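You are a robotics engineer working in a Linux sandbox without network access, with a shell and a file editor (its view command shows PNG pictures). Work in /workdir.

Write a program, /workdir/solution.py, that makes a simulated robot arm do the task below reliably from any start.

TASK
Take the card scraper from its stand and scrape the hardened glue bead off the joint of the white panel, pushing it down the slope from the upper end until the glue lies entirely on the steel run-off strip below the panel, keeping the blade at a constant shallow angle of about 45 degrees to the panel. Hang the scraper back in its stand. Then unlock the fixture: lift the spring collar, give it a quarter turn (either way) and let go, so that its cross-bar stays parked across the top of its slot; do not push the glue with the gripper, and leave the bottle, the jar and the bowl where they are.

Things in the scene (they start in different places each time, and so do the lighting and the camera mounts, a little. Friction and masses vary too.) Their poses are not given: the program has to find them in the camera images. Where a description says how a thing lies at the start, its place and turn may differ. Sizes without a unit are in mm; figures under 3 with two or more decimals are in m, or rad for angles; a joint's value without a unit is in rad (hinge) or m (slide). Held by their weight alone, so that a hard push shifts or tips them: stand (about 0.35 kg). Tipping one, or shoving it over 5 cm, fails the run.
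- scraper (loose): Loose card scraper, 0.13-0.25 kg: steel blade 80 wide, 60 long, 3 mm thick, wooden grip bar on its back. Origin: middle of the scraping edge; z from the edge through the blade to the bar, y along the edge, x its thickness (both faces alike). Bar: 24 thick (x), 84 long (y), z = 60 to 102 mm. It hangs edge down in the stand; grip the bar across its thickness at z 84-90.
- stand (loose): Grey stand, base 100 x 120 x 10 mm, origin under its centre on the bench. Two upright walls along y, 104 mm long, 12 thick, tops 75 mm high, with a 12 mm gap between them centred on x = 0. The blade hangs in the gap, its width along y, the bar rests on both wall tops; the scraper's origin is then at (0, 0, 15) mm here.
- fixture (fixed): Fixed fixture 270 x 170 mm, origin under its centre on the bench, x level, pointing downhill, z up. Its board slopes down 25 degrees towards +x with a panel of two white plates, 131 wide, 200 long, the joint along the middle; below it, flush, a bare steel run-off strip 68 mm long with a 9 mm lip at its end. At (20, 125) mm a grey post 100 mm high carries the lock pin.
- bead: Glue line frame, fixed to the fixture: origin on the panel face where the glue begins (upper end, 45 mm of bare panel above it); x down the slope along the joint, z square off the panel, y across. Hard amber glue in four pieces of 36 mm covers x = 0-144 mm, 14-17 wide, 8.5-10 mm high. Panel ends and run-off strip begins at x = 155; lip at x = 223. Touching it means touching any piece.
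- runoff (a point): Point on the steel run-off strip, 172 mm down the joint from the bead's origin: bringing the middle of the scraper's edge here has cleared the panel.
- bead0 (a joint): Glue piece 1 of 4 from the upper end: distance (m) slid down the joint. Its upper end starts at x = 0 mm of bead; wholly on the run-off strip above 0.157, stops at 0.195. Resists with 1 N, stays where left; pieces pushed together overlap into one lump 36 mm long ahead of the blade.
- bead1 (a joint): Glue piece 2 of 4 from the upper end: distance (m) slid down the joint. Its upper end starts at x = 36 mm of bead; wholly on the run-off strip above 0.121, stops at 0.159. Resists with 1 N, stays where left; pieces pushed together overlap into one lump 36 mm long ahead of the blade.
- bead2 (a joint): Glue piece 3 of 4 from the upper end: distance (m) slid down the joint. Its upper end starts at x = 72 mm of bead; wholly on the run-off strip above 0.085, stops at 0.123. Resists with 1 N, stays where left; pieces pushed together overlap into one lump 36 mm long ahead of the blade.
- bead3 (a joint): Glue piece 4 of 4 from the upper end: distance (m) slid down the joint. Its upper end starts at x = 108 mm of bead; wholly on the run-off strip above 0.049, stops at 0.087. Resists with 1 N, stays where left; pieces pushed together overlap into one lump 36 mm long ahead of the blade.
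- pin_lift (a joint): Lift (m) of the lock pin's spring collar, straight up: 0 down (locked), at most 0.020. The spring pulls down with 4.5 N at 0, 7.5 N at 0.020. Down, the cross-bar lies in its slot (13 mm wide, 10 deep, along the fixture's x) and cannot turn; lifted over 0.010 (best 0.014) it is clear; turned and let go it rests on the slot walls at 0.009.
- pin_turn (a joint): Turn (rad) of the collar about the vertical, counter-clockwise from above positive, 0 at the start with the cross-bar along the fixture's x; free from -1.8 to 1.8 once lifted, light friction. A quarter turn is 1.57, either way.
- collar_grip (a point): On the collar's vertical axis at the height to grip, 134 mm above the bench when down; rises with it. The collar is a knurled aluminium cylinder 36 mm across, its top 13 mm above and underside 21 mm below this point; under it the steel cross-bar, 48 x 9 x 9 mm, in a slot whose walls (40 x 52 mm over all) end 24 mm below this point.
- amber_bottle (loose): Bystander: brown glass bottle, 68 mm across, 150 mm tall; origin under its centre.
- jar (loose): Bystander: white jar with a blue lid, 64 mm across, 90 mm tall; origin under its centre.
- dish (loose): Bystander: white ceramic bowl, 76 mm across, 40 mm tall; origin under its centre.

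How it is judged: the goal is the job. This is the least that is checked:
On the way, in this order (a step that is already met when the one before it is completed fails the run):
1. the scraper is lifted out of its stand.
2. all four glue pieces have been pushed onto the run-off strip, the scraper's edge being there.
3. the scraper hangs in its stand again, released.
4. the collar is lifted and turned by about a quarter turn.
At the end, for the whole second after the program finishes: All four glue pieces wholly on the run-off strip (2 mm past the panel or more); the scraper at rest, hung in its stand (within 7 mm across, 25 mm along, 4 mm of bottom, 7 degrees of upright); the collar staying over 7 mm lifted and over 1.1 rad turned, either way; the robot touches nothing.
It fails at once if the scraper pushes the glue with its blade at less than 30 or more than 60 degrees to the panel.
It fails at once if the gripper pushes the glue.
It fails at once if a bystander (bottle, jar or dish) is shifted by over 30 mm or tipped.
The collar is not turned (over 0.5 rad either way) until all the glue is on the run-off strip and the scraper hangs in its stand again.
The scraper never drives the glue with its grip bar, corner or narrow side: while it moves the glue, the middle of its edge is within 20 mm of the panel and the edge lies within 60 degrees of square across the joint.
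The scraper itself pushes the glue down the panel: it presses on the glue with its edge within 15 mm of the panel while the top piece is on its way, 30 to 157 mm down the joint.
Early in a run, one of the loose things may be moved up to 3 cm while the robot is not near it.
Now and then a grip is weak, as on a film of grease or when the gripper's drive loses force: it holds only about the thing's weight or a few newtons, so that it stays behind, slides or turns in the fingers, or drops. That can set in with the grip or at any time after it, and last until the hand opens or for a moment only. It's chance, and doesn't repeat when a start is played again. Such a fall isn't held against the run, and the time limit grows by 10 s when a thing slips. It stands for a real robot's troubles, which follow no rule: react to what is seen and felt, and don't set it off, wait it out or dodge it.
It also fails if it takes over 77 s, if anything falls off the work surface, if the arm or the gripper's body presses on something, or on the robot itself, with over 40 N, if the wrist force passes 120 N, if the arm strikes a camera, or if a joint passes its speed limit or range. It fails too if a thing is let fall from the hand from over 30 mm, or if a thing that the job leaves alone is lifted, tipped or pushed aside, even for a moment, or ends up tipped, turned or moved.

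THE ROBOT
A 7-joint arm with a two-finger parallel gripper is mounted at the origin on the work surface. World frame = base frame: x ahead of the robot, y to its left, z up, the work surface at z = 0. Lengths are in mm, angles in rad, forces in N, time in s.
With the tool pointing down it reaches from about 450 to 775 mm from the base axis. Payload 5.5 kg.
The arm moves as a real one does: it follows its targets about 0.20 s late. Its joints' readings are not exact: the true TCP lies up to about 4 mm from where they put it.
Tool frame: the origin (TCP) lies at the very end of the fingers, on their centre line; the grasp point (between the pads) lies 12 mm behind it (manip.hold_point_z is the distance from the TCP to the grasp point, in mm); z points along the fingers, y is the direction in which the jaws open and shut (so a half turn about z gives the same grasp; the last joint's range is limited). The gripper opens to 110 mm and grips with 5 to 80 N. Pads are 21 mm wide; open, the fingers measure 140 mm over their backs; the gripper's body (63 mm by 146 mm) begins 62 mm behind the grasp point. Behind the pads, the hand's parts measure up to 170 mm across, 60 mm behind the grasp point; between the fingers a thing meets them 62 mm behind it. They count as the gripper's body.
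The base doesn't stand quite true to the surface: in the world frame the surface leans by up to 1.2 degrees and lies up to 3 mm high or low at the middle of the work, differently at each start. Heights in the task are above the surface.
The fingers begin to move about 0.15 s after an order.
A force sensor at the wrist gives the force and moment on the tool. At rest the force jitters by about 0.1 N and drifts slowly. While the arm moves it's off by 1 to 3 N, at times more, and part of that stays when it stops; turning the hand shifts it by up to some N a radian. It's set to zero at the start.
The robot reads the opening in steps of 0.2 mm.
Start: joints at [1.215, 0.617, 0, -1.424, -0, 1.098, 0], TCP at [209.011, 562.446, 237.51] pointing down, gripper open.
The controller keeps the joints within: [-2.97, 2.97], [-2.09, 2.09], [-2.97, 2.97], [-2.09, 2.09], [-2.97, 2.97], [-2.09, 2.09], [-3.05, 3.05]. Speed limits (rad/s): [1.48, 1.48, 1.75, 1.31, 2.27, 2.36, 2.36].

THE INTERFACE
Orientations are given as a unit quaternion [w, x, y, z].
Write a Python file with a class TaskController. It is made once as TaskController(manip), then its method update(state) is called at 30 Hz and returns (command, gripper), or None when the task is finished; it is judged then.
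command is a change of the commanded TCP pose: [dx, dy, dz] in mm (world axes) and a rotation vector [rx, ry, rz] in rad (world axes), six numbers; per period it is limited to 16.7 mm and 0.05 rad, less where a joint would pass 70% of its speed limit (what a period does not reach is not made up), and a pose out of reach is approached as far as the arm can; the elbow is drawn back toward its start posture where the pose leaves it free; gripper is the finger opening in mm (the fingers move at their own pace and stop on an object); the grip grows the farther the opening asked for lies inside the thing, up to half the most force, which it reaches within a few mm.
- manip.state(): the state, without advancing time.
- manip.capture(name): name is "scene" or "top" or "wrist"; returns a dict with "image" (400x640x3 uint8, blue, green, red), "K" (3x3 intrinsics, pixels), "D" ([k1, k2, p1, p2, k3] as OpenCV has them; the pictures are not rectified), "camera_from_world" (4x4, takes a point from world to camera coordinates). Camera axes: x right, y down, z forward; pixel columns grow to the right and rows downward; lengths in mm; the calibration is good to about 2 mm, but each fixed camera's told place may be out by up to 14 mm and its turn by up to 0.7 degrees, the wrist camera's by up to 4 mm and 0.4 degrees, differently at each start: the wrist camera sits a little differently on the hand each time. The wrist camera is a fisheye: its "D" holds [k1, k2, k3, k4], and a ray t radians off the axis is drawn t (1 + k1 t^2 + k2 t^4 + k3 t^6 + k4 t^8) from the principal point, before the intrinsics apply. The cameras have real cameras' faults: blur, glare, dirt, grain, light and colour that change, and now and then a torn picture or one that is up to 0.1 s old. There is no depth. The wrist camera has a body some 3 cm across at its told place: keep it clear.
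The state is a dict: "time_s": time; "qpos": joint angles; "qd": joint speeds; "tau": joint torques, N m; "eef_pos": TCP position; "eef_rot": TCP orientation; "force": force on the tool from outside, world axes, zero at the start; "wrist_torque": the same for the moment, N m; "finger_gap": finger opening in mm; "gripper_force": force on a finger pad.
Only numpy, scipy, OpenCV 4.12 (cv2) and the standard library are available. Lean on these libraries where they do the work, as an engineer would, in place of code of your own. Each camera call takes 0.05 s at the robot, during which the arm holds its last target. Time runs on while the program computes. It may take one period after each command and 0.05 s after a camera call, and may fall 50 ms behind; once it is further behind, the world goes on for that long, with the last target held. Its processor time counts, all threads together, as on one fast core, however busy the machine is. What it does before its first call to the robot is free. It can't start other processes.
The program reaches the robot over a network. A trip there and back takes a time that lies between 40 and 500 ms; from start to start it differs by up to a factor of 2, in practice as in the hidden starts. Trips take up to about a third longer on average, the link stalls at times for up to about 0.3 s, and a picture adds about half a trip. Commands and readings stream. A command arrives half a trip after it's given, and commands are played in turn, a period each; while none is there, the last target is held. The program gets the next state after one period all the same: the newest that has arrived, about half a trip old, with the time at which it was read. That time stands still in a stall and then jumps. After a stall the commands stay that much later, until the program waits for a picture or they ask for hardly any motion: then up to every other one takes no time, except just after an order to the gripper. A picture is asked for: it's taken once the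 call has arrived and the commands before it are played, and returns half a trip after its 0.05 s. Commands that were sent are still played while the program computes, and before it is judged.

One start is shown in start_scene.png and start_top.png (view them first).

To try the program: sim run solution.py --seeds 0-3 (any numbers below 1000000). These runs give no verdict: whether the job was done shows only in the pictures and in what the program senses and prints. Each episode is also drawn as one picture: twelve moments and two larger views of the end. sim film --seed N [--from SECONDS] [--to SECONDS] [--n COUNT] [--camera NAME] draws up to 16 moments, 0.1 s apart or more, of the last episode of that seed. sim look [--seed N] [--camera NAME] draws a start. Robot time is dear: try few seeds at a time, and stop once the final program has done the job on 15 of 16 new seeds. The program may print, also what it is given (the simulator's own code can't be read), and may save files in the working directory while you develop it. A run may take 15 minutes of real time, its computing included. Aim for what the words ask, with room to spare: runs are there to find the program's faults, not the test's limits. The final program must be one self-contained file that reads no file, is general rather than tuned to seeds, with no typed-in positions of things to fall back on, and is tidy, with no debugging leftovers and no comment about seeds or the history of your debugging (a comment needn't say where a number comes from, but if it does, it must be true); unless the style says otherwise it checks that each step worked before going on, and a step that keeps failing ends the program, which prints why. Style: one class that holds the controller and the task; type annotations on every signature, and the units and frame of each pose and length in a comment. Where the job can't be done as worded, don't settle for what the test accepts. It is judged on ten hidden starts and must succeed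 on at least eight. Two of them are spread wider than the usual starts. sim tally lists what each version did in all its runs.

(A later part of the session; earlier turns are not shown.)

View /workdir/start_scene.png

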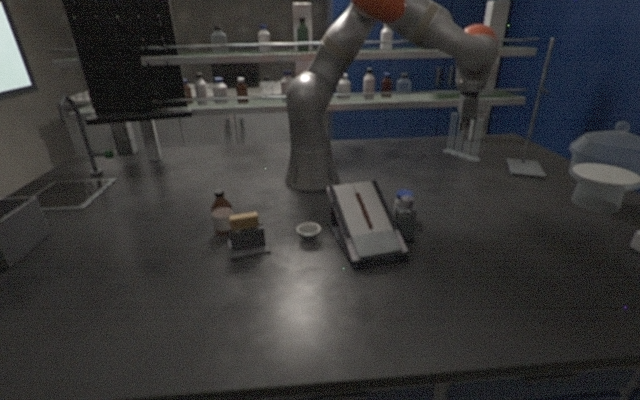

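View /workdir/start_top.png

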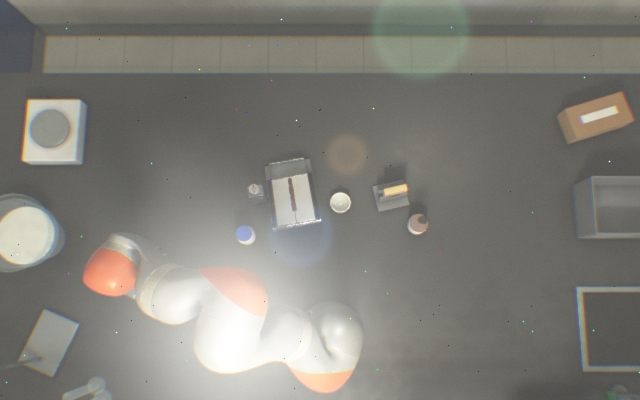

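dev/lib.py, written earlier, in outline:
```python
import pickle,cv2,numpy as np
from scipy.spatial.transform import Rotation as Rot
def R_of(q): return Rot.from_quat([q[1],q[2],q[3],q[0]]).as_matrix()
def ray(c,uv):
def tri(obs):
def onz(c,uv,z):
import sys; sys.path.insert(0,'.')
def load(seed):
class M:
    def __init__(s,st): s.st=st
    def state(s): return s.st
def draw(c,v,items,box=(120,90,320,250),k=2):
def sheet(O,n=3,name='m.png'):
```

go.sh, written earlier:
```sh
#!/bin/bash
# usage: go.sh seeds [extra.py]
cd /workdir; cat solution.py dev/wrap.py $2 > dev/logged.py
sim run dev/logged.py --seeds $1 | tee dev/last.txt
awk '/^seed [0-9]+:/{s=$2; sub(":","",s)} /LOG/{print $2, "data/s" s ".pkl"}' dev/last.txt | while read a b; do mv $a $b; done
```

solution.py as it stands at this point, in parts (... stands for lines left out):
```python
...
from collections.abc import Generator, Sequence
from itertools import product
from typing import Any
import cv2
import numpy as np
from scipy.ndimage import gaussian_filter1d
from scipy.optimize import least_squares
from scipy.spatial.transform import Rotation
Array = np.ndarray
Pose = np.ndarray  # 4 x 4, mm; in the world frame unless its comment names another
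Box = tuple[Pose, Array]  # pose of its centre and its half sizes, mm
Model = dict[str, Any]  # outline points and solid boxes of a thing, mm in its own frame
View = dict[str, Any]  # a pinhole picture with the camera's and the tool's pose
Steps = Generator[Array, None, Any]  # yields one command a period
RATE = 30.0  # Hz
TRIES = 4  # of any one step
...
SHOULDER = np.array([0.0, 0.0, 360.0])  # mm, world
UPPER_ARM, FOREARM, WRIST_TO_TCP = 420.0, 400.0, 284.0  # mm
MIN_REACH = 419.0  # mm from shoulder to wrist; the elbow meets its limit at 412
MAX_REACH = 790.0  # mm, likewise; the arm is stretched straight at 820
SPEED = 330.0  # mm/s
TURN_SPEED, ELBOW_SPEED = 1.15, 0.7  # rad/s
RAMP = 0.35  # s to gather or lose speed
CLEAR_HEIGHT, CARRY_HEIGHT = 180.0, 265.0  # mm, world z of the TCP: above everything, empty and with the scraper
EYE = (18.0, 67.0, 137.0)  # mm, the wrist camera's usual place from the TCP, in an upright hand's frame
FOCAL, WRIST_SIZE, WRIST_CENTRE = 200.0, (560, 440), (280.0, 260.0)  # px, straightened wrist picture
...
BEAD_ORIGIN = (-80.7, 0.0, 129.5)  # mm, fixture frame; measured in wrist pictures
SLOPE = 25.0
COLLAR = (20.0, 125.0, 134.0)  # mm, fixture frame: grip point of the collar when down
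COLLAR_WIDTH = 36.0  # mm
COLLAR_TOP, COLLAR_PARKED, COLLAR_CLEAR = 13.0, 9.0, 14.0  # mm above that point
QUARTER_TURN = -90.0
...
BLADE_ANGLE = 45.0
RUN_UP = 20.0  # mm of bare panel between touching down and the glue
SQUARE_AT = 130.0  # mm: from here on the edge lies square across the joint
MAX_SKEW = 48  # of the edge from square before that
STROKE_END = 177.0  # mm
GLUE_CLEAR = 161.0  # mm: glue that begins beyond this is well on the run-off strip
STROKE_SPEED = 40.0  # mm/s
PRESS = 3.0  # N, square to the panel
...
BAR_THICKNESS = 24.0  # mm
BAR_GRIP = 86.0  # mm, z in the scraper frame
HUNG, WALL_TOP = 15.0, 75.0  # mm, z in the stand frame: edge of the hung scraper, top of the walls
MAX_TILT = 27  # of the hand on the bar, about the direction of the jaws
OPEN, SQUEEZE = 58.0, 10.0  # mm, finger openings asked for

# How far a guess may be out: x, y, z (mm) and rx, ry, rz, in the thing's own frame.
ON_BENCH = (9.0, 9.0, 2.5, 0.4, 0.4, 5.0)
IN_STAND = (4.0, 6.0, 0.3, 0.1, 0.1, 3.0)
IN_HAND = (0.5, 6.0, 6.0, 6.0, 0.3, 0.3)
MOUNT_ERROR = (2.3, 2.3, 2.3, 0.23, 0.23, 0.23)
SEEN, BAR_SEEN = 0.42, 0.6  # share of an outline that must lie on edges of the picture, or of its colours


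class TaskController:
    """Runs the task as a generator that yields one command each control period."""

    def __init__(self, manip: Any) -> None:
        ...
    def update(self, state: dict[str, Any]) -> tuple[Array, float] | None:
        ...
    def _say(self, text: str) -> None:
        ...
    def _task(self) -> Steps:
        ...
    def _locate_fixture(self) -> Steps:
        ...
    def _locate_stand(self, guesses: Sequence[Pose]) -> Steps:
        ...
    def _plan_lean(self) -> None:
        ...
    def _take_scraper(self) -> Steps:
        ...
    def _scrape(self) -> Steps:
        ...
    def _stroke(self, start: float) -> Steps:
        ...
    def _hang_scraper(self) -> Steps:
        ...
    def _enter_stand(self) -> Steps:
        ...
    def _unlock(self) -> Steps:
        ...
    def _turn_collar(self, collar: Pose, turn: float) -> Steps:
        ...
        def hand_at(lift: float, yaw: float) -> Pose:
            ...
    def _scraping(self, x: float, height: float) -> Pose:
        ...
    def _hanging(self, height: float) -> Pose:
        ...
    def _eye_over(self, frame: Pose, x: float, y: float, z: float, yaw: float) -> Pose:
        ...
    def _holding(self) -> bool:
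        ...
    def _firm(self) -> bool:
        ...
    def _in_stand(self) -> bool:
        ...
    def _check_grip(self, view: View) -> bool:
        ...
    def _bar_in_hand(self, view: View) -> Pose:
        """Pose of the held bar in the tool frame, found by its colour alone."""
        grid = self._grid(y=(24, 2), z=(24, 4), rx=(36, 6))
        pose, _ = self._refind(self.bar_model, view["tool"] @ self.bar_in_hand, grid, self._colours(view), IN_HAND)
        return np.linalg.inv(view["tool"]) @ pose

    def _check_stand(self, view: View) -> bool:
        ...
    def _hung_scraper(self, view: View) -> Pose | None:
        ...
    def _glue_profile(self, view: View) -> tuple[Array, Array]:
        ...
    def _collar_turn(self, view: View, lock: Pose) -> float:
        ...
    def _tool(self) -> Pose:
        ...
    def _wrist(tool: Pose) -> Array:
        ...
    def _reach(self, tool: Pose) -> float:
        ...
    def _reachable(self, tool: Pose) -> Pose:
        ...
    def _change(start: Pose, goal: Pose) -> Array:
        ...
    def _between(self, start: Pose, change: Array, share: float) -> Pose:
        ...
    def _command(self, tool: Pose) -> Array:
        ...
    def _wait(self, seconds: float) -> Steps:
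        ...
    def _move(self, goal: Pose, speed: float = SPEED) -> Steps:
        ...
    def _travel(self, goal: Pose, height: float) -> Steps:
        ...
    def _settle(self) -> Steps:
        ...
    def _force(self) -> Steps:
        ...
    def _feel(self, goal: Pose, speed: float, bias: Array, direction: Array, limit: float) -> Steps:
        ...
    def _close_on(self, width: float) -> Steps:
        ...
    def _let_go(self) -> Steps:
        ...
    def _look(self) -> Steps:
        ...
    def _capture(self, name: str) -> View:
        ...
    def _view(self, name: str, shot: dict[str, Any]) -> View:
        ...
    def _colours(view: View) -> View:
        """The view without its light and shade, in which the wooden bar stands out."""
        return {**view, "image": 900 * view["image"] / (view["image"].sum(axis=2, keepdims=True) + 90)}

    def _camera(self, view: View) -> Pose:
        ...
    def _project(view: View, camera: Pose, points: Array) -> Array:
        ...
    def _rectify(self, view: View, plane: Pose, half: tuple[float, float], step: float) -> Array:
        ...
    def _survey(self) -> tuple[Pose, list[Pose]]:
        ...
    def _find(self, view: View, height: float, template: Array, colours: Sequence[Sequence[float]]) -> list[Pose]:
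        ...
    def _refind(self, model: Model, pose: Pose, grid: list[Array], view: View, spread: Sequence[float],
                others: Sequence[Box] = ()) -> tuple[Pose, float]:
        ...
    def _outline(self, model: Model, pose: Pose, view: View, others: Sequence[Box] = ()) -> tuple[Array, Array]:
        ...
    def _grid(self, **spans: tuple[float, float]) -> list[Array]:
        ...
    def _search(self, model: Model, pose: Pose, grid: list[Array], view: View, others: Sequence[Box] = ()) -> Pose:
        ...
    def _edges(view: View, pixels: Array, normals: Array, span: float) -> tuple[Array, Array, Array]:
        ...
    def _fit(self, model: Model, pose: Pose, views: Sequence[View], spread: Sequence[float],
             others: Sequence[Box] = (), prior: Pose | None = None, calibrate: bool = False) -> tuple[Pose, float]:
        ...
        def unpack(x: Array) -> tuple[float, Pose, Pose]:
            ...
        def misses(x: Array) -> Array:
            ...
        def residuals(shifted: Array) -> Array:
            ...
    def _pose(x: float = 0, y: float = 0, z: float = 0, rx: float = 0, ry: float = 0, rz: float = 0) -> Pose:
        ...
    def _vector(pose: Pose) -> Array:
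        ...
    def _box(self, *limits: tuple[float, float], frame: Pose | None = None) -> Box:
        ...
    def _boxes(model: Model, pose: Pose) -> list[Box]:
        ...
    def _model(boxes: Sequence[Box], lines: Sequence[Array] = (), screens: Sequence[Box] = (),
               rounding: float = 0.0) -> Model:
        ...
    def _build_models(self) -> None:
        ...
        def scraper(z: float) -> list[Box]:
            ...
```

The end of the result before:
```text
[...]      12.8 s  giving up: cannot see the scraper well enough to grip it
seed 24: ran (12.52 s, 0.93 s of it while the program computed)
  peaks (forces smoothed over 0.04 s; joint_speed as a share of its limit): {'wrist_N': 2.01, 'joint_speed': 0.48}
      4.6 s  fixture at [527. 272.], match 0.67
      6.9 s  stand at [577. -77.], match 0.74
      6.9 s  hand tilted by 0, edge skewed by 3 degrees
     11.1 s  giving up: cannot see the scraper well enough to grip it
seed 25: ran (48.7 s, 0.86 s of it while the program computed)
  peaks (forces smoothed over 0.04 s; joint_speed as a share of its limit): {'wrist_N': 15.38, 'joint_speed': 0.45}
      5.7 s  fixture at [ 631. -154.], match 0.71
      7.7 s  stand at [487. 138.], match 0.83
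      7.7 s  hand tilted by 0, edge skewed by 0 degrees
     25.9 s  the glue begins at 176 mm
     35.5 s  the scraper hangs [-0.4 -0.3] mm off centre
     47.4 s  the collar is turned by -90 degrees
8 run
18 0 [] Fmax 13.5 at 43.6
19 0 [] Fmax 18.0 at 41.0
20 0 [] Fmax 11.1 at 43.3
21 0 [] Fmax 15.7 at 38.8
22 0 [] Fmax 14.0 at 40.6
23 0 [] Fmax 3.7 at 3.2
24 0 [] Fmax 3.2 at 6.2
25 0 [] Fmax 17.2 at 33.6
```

```bash
cd /workdir; cat > dev/t6.py <<'E'
from lib import *
import solution
O=[]
for seed in (23,24):
    L=load(seed); c=solution.TaskController(M([r for r in L if r[0]=='st'][0][1])); V=views(c,L)
    F=[r for r in L if r[0]=='fit']; c.mount=F[-1][7]; S=[r for r in F if r[1]=='hung_model'][-1][6][0]
    for r in F:
        if r[3][-1]>=3: print(seed,r[1],r[3],c._vector(np.linalg.inv(S)@r[6][0]).round(1),round(r[6][1],2))
    O+=[draw(c,V[3],[(c.hung_model,S,())]),draw(c,V[4],[]),draw(c,c._colours(V[4]),[])]
sheet(O)
E
python3 dev/t6.py
```

View /workdir/m.png

```text
23 hung_model [3] [ 0.4 -0.2  2.7  0.2 -0.2 -0. ] 0.65
23 hung_model [3] [ 0.4 -0.2  2.7  0.2 -0.2 -0. ] 0.65
23 stand_model [4] [ 0.1  0.7  2.3  0.2 -0.2  0. ] 0.74
23 stand_model [4] [ 0.1  0.7  2.3  0.2 -0.2  0. ] 0.74
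23 hung_model [3, 4] [ 0.1 -0.   0.6  0.  -0.   0.1] 0.67
23 bar_model [4] [ -0.4   0.1 101.6   0.   -0.   -0.4] 0.56
23 bar_model [4] [ -0.4   0.1 101.6   0.   -0.   -0.4] 0.56
23 stand_model [5] [-0.1  0.3  0.3  0.  -0.   0.1] 0.83
23 stand_model [5] [-0.1  0.3  0.3  0.  -0.   0.1] 0.83
23 hung_model [4, 5] [-0.1  0.1 -0.4  0.1 -0.1  0.2] 0.74
23 bar_model [5] [ -0.6  -0.2 100.6   0.1  -0.1  -0.5] 0.54
23 bar_model [5] [ -0.6  -0.2 100.6   0.1  -0.1  -0.5] 0.54
23 stand_model [6] [ 0.   0.1 -0.4  0.1  0.  -0.1] 0.84
23 stand_model [6] [ 0.   0.1 -0.4  0.1  0.  -0.1] 0.84
23 hung_model [5, 6] [-0.   0.1 -0.1  0.1 -0.1  0.1] 0.83
23 bar_model [6] [ -0.6   0.  100.9   0.1  -0.1  -0.6] 0.59
23 bar_model [6] [ -0.6   0.  100.9   0.1  -0.1  -0.6] 0.59
23 stand_model [7] [ 0.1 -0.1 -0.2  0.1  0.  -0.1] 0.85
23 stand_model [7] [ 0.1 -0.1 -0.2  0.1  0.  -0.1] 0.85
23 hung_model [6, 7] [0. 0. 0. 0. 0. 0.] 0.85
23 bar_model [7] [ -0.8  -0.1 101.    0.   -0.   -0. ] 0.59
23 bar_model [7] [ -0.8  -0.1 101.    0.   -0.   -0. ] 0.59
24 hung_model [3] [ 0.3  0.6  5.1 -0.6  0.6 -0.3] 0.74
24 hung_model [3] [ 0.3  0.6  5.  -0.5  0.6 -0.3] 0.74
24 stand_model [4] [ 0.1  1.2  4.8 -0.5  0.6 -0. ] 0.63
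24 stand_model [4] [ 0.1  1.2  4.8 -0.5  0.6 -0. ] 0.63
24 hung_model [3, 4] [ 0.1  0.8  4.3 -0.3  0.5 -0.2] 0.65
24 bar_model [4] [  0.9   1.1 105.3  -0.3   0.5  -0.1] 0.54
24 bar_model [4] [  0.9   1.1 105.3  -0.3   0.5  -0.1] 0.54
24 stand_model [5] [-0.   0.7  4.  -0.3  0.5 -0.2] 0.72
24 stand_model [5] [-0.   0.7  4.  -0.3  0.5 -0.2] 0.72
24 hung_model [4, 5] [-0.1  0.5  2.3 -0.1  0.1 -0. ] 0.58
24 bar_model [5] [  1.1  -0.2 103.3  -0.1   0.1  -0.3] 0.54
24 bar_model [5] [  1.1  -0.2 103.3  -0.1   0.1  -0.3] 0.54
24 stand_model [6] [ 0.   0.2  1.9 -0.1  0.1 -0.1] 0.79
24 stand_model [6] [ 0.   0.2  1.9 -0.1  0.1 -0.1] 0.79
24 hung_model [5, 6] [-0.1  0.1  1.1 -0.   0.  -0. ] 0.67
24 bar_model [6] [  1.2  -0.8 102.1  -0.    0.   -0.1] 0.51
24 bar_model [6] [  1.2  -0.8 102.1  -0.    0.   -0.1] 0.51
24 stand_model [7] [ 0.2  0.4  0.9 -0.   0.1 -0.1] 0.79
24 stand_model [7] [ 0.2  0.4  0.9 -0.   0.1 -0.1] 0.79
24 hung_model [6, 7] [ 0.  0.  0. -0.  0. -0.] 0.72
24 bar_model [7] [  1.5  -1.1 101.   -0.    0.   -0. ] 0.5
24 bar_model [7] [  1.5  -1.1 101.   -0.    0.   -0. ] 0.5
```

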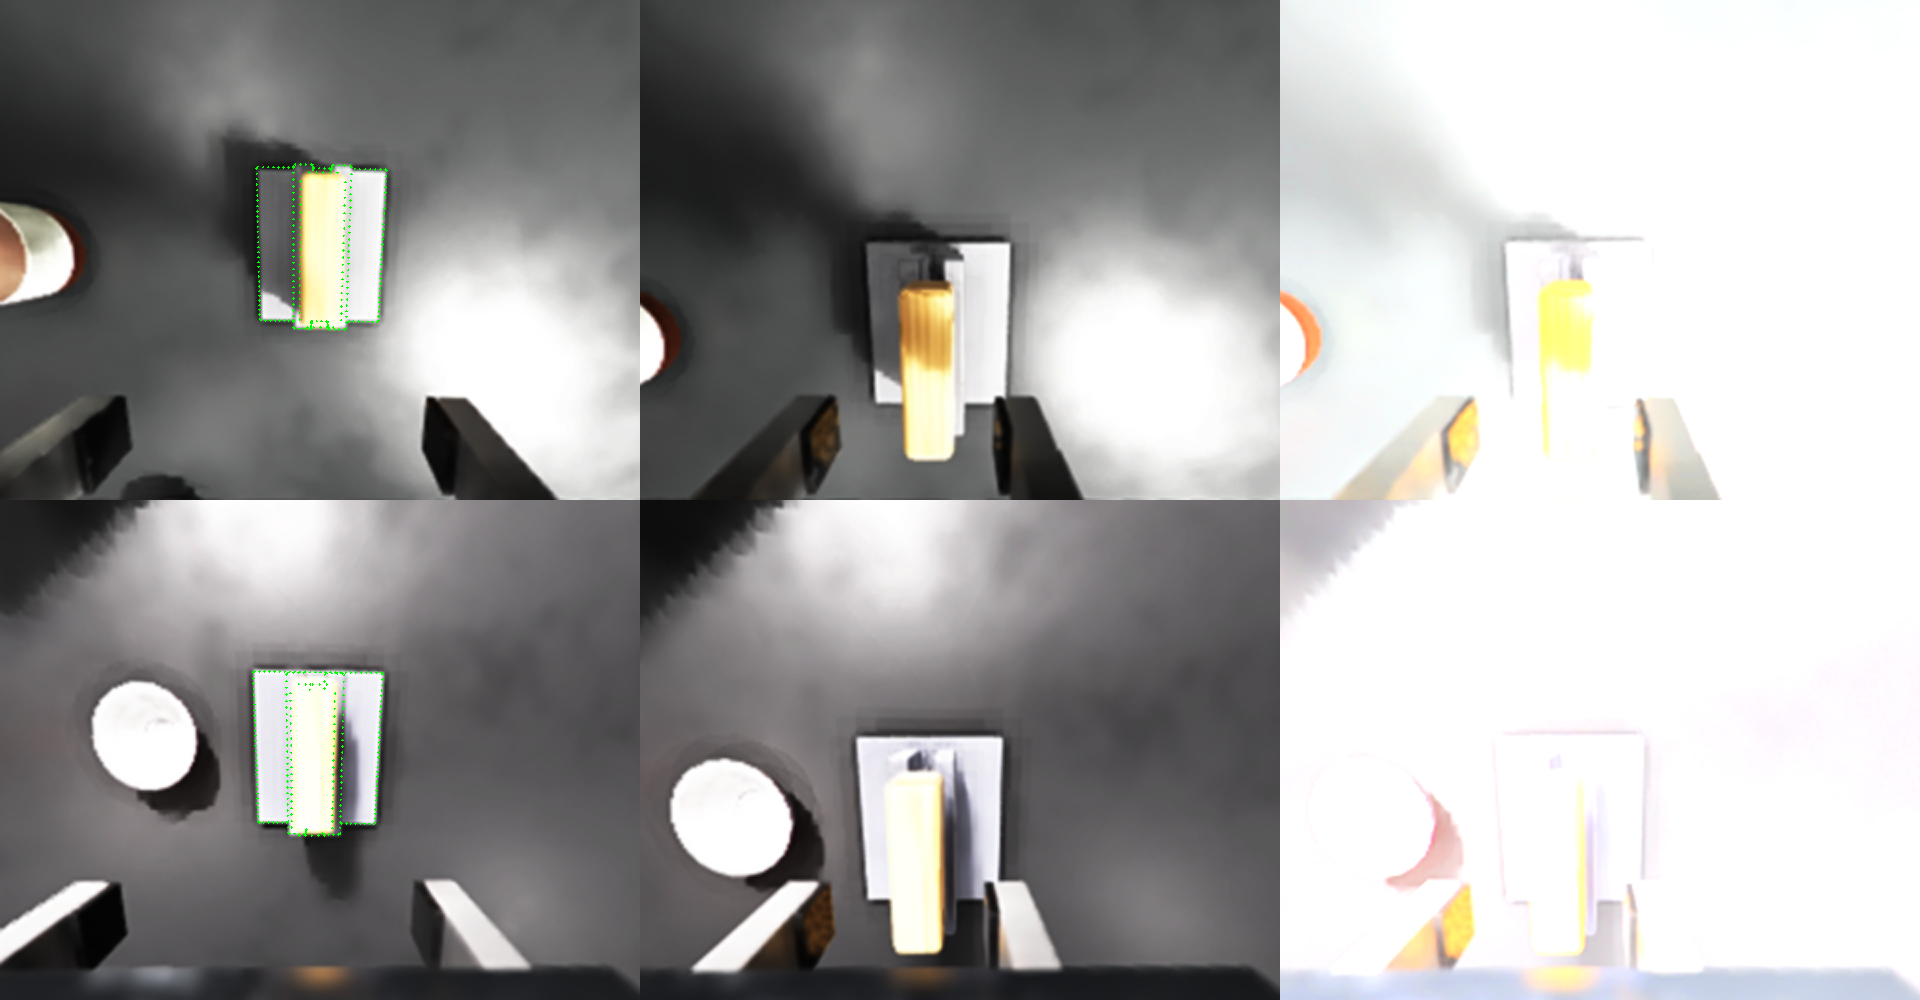

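```bash
cd /workdir; cat > dev/t7.py <<'E'
from lib import *
import solution
def col(v,g,l):
    I=v['image']; m=I.mean(2,keepdims=True); return {**v,'image':(g*(I-m)/np.sqrt(m+30)+l*I).astype('f4')}
def yellow(c,v,bar):
    def w(T,h):
        I=c._rectify(v,T,h,2); return (I[...,2]-I[...,0])/(I.sum(2)+60)
    return np.percentile(w(bar@c._pose(z=14),(12,40)),75)-np.median(w(c.stand@c._pose(z=10),(48,58)))
for seed in range(0,26):
    L=load(seed); c=solution.TaskController(M([r for r in L if r[0]=='st'][0][1])); V=views(c,L)
    F=[r for r in L if r[0]=='fit']; c.mount=F[-1][7]; c.stand=[r for r in F if r[1]=='hung_model'][-1][6][0]; out=[]
    B=c.stand@c._pose(z=101)
    for g,l in((60,0),(60,.4)):
        q,m=c._refind(c.bar_model,B,c._grid(x=(3,3),y=(27,3)),col(V[4],g,l),solution.IN_STAND); out+=[c._vector(np.linalg.inv(c.stand)@q)[:2].round(1),f'{m:.2f}']
    out.append(f'Y {yellow(c,V[4],q):.3f}')
    if 8 in V:
        for i in (7,8):
            u=c._project(V[i],c._camera(V[i]),c.stand[None,:3,3])[0]
            if 40<u[0]<520 and 40<u[1]<320 and abs(u[0]-255)>60: out.append(f'empty {yellow(c,V[i],B):.3f}')
        for g,l in((60,0),(60,.4)):
            c._colours=lambda v:col(v,g,l)
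            c.bar_in_hand=np.linalg.inv(V[5]['tool'])@q; c.bar_in_hand=c._bar_in_hand(V[5])
            out.append(np.abs([c._vector(np.linalg.inv(c.bar_in_hand)@c._bar_in_hand(V[i]))[1:4] for i in (6,7,8,9) if i in V and V[i]['gap']<30]).max(0).round(1))
    print(seed,*out)
E
python3 dev/t7.py
```

```text
0 [-0.   2.2] 0.60 [-0.4  3.9] 0.72 Y 0.012 [0.7 2.3 3.4] [1.  2.3 3.4]
1 [ 0.1 -0.2] 0.91 [ 0.1 -0.1] 0.93 Y 0.127 [0.5 1.  0.8] [0.6 1.1 0.7]
2 [-0.3 -0.1] 0.93 [-0.3 -0.4] 1.00 Y 0.105 [0.4 1.4 0.7] [0.4 1.5 0.5]
3 [-0.2 -0.2] 0.99 [-0.2 -0.5] 1.00 Y 0.088 [0.6 1.3 1. ] [0.8 1.7 1. ]
4 [-0.2  0.7] 1.00 [-0.2  0.7] 0.97 Y 0.132 [1.1 1.5 0.9] [0.8 0.7 0.9]
5 [0.2 0.4] 0.99 [0.2 0.5] 0.99 Y 0.094 empty 0.011 [1.3 1.6 0.8] [0.9 1.  0.6]
6 [ 0.4 -5.4] 0.97 [ 0.3 -5.5] 0.98 Y 0.108 empty 0.009 [0.2 2.7 0.9] [0.2 2.9 0.7]
7 [-0.3 -0.2] 0.97 [-0.3 -0.2] 0.99 Y 0.134 empty 0.009 [0.9 1.8 1.5] [1.4 2.4 1.2]
8 [-0.3 -0.3] 0.75 [-0.4 -0.5] 0.81 Y 0.065 [0.5 0.9 2.1] [0.2 0.6 1.9]
9 [ 0.2 -0.1] 0.97 [0.1 0.1] 0.93 Y 0.049 empty -0.000 [0.9 1.3 0.7] [0.5 1.4 1. ]
10 [-0.   0.2] 0.94 [-0.   0.2] 0.94 Y 0.133 [0.6 0.6 0.6] [0.8 1.2 0.7]
11 [ 0.1 -0.1] 0.96 [-0.  -0.2] 1.00 Y 0.095 empty 0.004 [0.3 0.8 2.9] [0.4 1.1 3.1]
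12 [-0.4 -6.4] 1.00 [-0.4 -6.5] 1.00 Y 0.124 [0.9 1.1 1.1] [1.  0.8 1.2]
13 [ 0.1 -0.4] 0.97 [ 0.1 -0.4] 0.99 Y 0.118 [1.3 1.2 1.1] [1.  1.1 0.9]
14 [-0.3  1.8] 0.85 [-0.2  2. ] 0.87 Y 0.116 [0.9 1.8 1.6] [0.9 1.8 1.5]
15 [0.  1.5] 0.88 [-0.   1.5] 0.88 Y 0.091 [0.6 0.6 0.4] [0.5 0.8 0.4]
16 [-0.3 -0.9] 1.00 [-0.4 -0.9] 0.99 Y 0.099 [ 0.6 10.2  1.2] [0.5 9.8 1.1]
17 [ 0.6 -0.6] 0.98 [ 0.6 -0.3] 1.00 Y 0.126 empty 0.010 [0.4 3.4 0.5] [0.3 4.8 0.6]
18 [-0.  -0.8] 0.99 [-0.  -0.8] 0.99 Y 0.100 [1.  1.5 0.8] [0.9 1.  0.7]
19 [-0.5  3.7] 0.81 [-0.6  3.5] 0.79 Y 0.084 [0.9 1.  0.3] [1.1 1.3 0.4]
20 [0.6 0.1] 0.96 [0.6 0.2] 0.96 Y 0.126 [0.8 1.7 0.8] [0.9 1.  1.4]
21 [-0.4 -0.7] 1.00 [-0.3 -0.8] 1.00 Y 0.115 [0.5 0.9 1.9] [0.6 0.4 2.1]
22 [-0.1  0.3] 0.97 [-0.  0.] 0.99 Y 0.108 empty 0.012 [1.2 1.6 0.6] [0.9 1.  1.1]
23 [-0.5  0.1] 0.71 [-0.3 -0.1] 0.71 Y 0.095
24 [ 0.5 -1.8] 0.66 [ 0.3 -1.4] 0.63 Y 0.015
25 [-0.4  2.9] 0.94 [-0.3  2.7] 0.99 Y 0.055 [0.6 0.9 1.6] [0.6 0.5 1.3]
```

```bash
cd /workdir; python3 - <<'E'
s=open('solution.py').read()
def rep(a,b,n=1):
    global s
    assert s.count(a)==n,(a,s.count(a)); s=s.replace(a,b)
rep('''        """The view without its light and shade, in which the wooden bar stands out."""
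        return {**view, "image": 900 * view["image"] / (view["image"].sum(axis=2, keepdims=True) + 90)}
''','''        """The view with stronger colours and weaker shading, in which the wooden bar stands out."""
        image = view["image"]
        grey = image.mean(axis=2, keepdims=True)
        return {**view, "image": 60 * (image - grey) / np.sqrt(grey + 30) + 0.4 * image}
''')
rep("SEEN, BAR_SEEN = 0.42, 0.6  # share of an outline that must lie on edges of the picture, or of its colours","SEEN = 0.42  # share of an outline that must lie on edges in the picture")
rep("BAR_SEEN","SEEN")
rep("found by its colour alone","found mainly by its colour")
rep("ON_BENCH = (9.0, 9.0, 2.5, 0.4, 0.4, 5.0)","ON_BENCH = (9.0, 9.0, 3.5, 0.5, 0.5, 5.0)")
open('solution.py','w').write(s)
E
dev/go.sh 23-24 | grep -v drawn
f(){ (cat dev/fault.py; echo "FAULTS=$2") > dev/f.py; dev/go.sh $1 dev/f.py; }
f 26 "{'_scrape':(1.3,24.4,None)}"; python3 - <<'E'
import sys; sys.path.insert(0,'dev')
from lib import *
print([(r[1],round(r[6][1],2)) for r in load(26) if r[0]=='fit'][-10:])
E
```

```text
seed 23: ran (49.06 s, 0.68 s of it while the program computed)
  peaks (forces smoothed over 0.04 s; joint_speed as a share of its limit): {'wrist_N': 9.26, 'joint_speed': 0.47}
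      5.9 s  fixture at [ 603. -229.], match 0.64
      8.7 s  stand at [609. 257.], match 0.71
      8.7 s  hand tilted by 0, edge skewed by 0 degrees
     26.3 s  the glue begins at 171 mm
     35.7 s  the scraper hangs [-0.4  0.2] mm off centre
     47.7 s  the collar is turned by -90 degrees
seed 24: ran (68.04 s, 1.26 s of it while the program computed)
  peaks (forces smoothed over 0.04 s; joint_speed as a share of its limit): {'wrist_N': 34.19, 'joint_speed': 0.47}
      4.7 s  fixture at [527. 272.], match 0.65
      6.8 s  stand at [577. -77.], match 0.76
      6.8 s  hand tilted by 0, edge skewed by 3 degrees
     14.8 s  the scraper has slipped: -4 mm along, 3 mm up, -10 degrees
     25.7 s  the scraper hangs [0.8 5. ] mm off centre
     44.5 s  the glue begins at 179 mm
     44.5 s  the scraper has slipped: 5 mm along, 3 mm up, 2 degrees
     54.6 s  the scraper hangs [ 0.3 -4. ] mm off centre
     66.7 s  the collar is turned by -92 degrees
2 run
seed 26: ran (45.86 s, 1.43 s of it while the program computed)
  peaks (forces smoothed over 0.04 s; joint_speed as a share of its limit): {'wrist_N': 33.17, 'joint_speed': 0.66}
      5.9 s  fixture at [ 489. -156.], match 0.52
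      7.7 s  stand at [532. 170.], match 0.77
      7.7 s  hand tilted by -12, edge skewed by -12 degrees
     12.1 s  the scraper has left the hand
     12.1 s  the scraper did not come with the hand
     13.3 s  the scraper hangs [-1.1 -0.4] mm off centre
     18.4 s  FAULT (492, 24.4, None)
     20.4 s  the scraper has slipped: -25 mm along, 23 mm up, -26 degrees
     34.7 s  the stand has moved by 7 mm
     34.7 s  the scraper hangs [-4.7 10.1] mm off centre
     38.2 s  the scraper did not come with the hand
     39.9 s  the scraper hangs [-5.2 11.9] mm off centre
     42.9 s  the scraper did not come with the hand
     44.4 s  the scraper hangs [-5.1 11.5] mm off centre
     44.4 s  giving up: the glue is still on the panel
seed 26 drawn, picture: /workdir/pics/film_31_26.png
1 run
[('bar_model', 0.47), ('stand_model', 0.97), ('stand_model', 0.97), ('hung_model', 0.77), ('bar_model', 0.34), ('bar_model', 0.47), ('stand_model', 0.98), ('stand_model', 0.98), ('bar_model', 0.32), ('bar_model', 0.46)]
```

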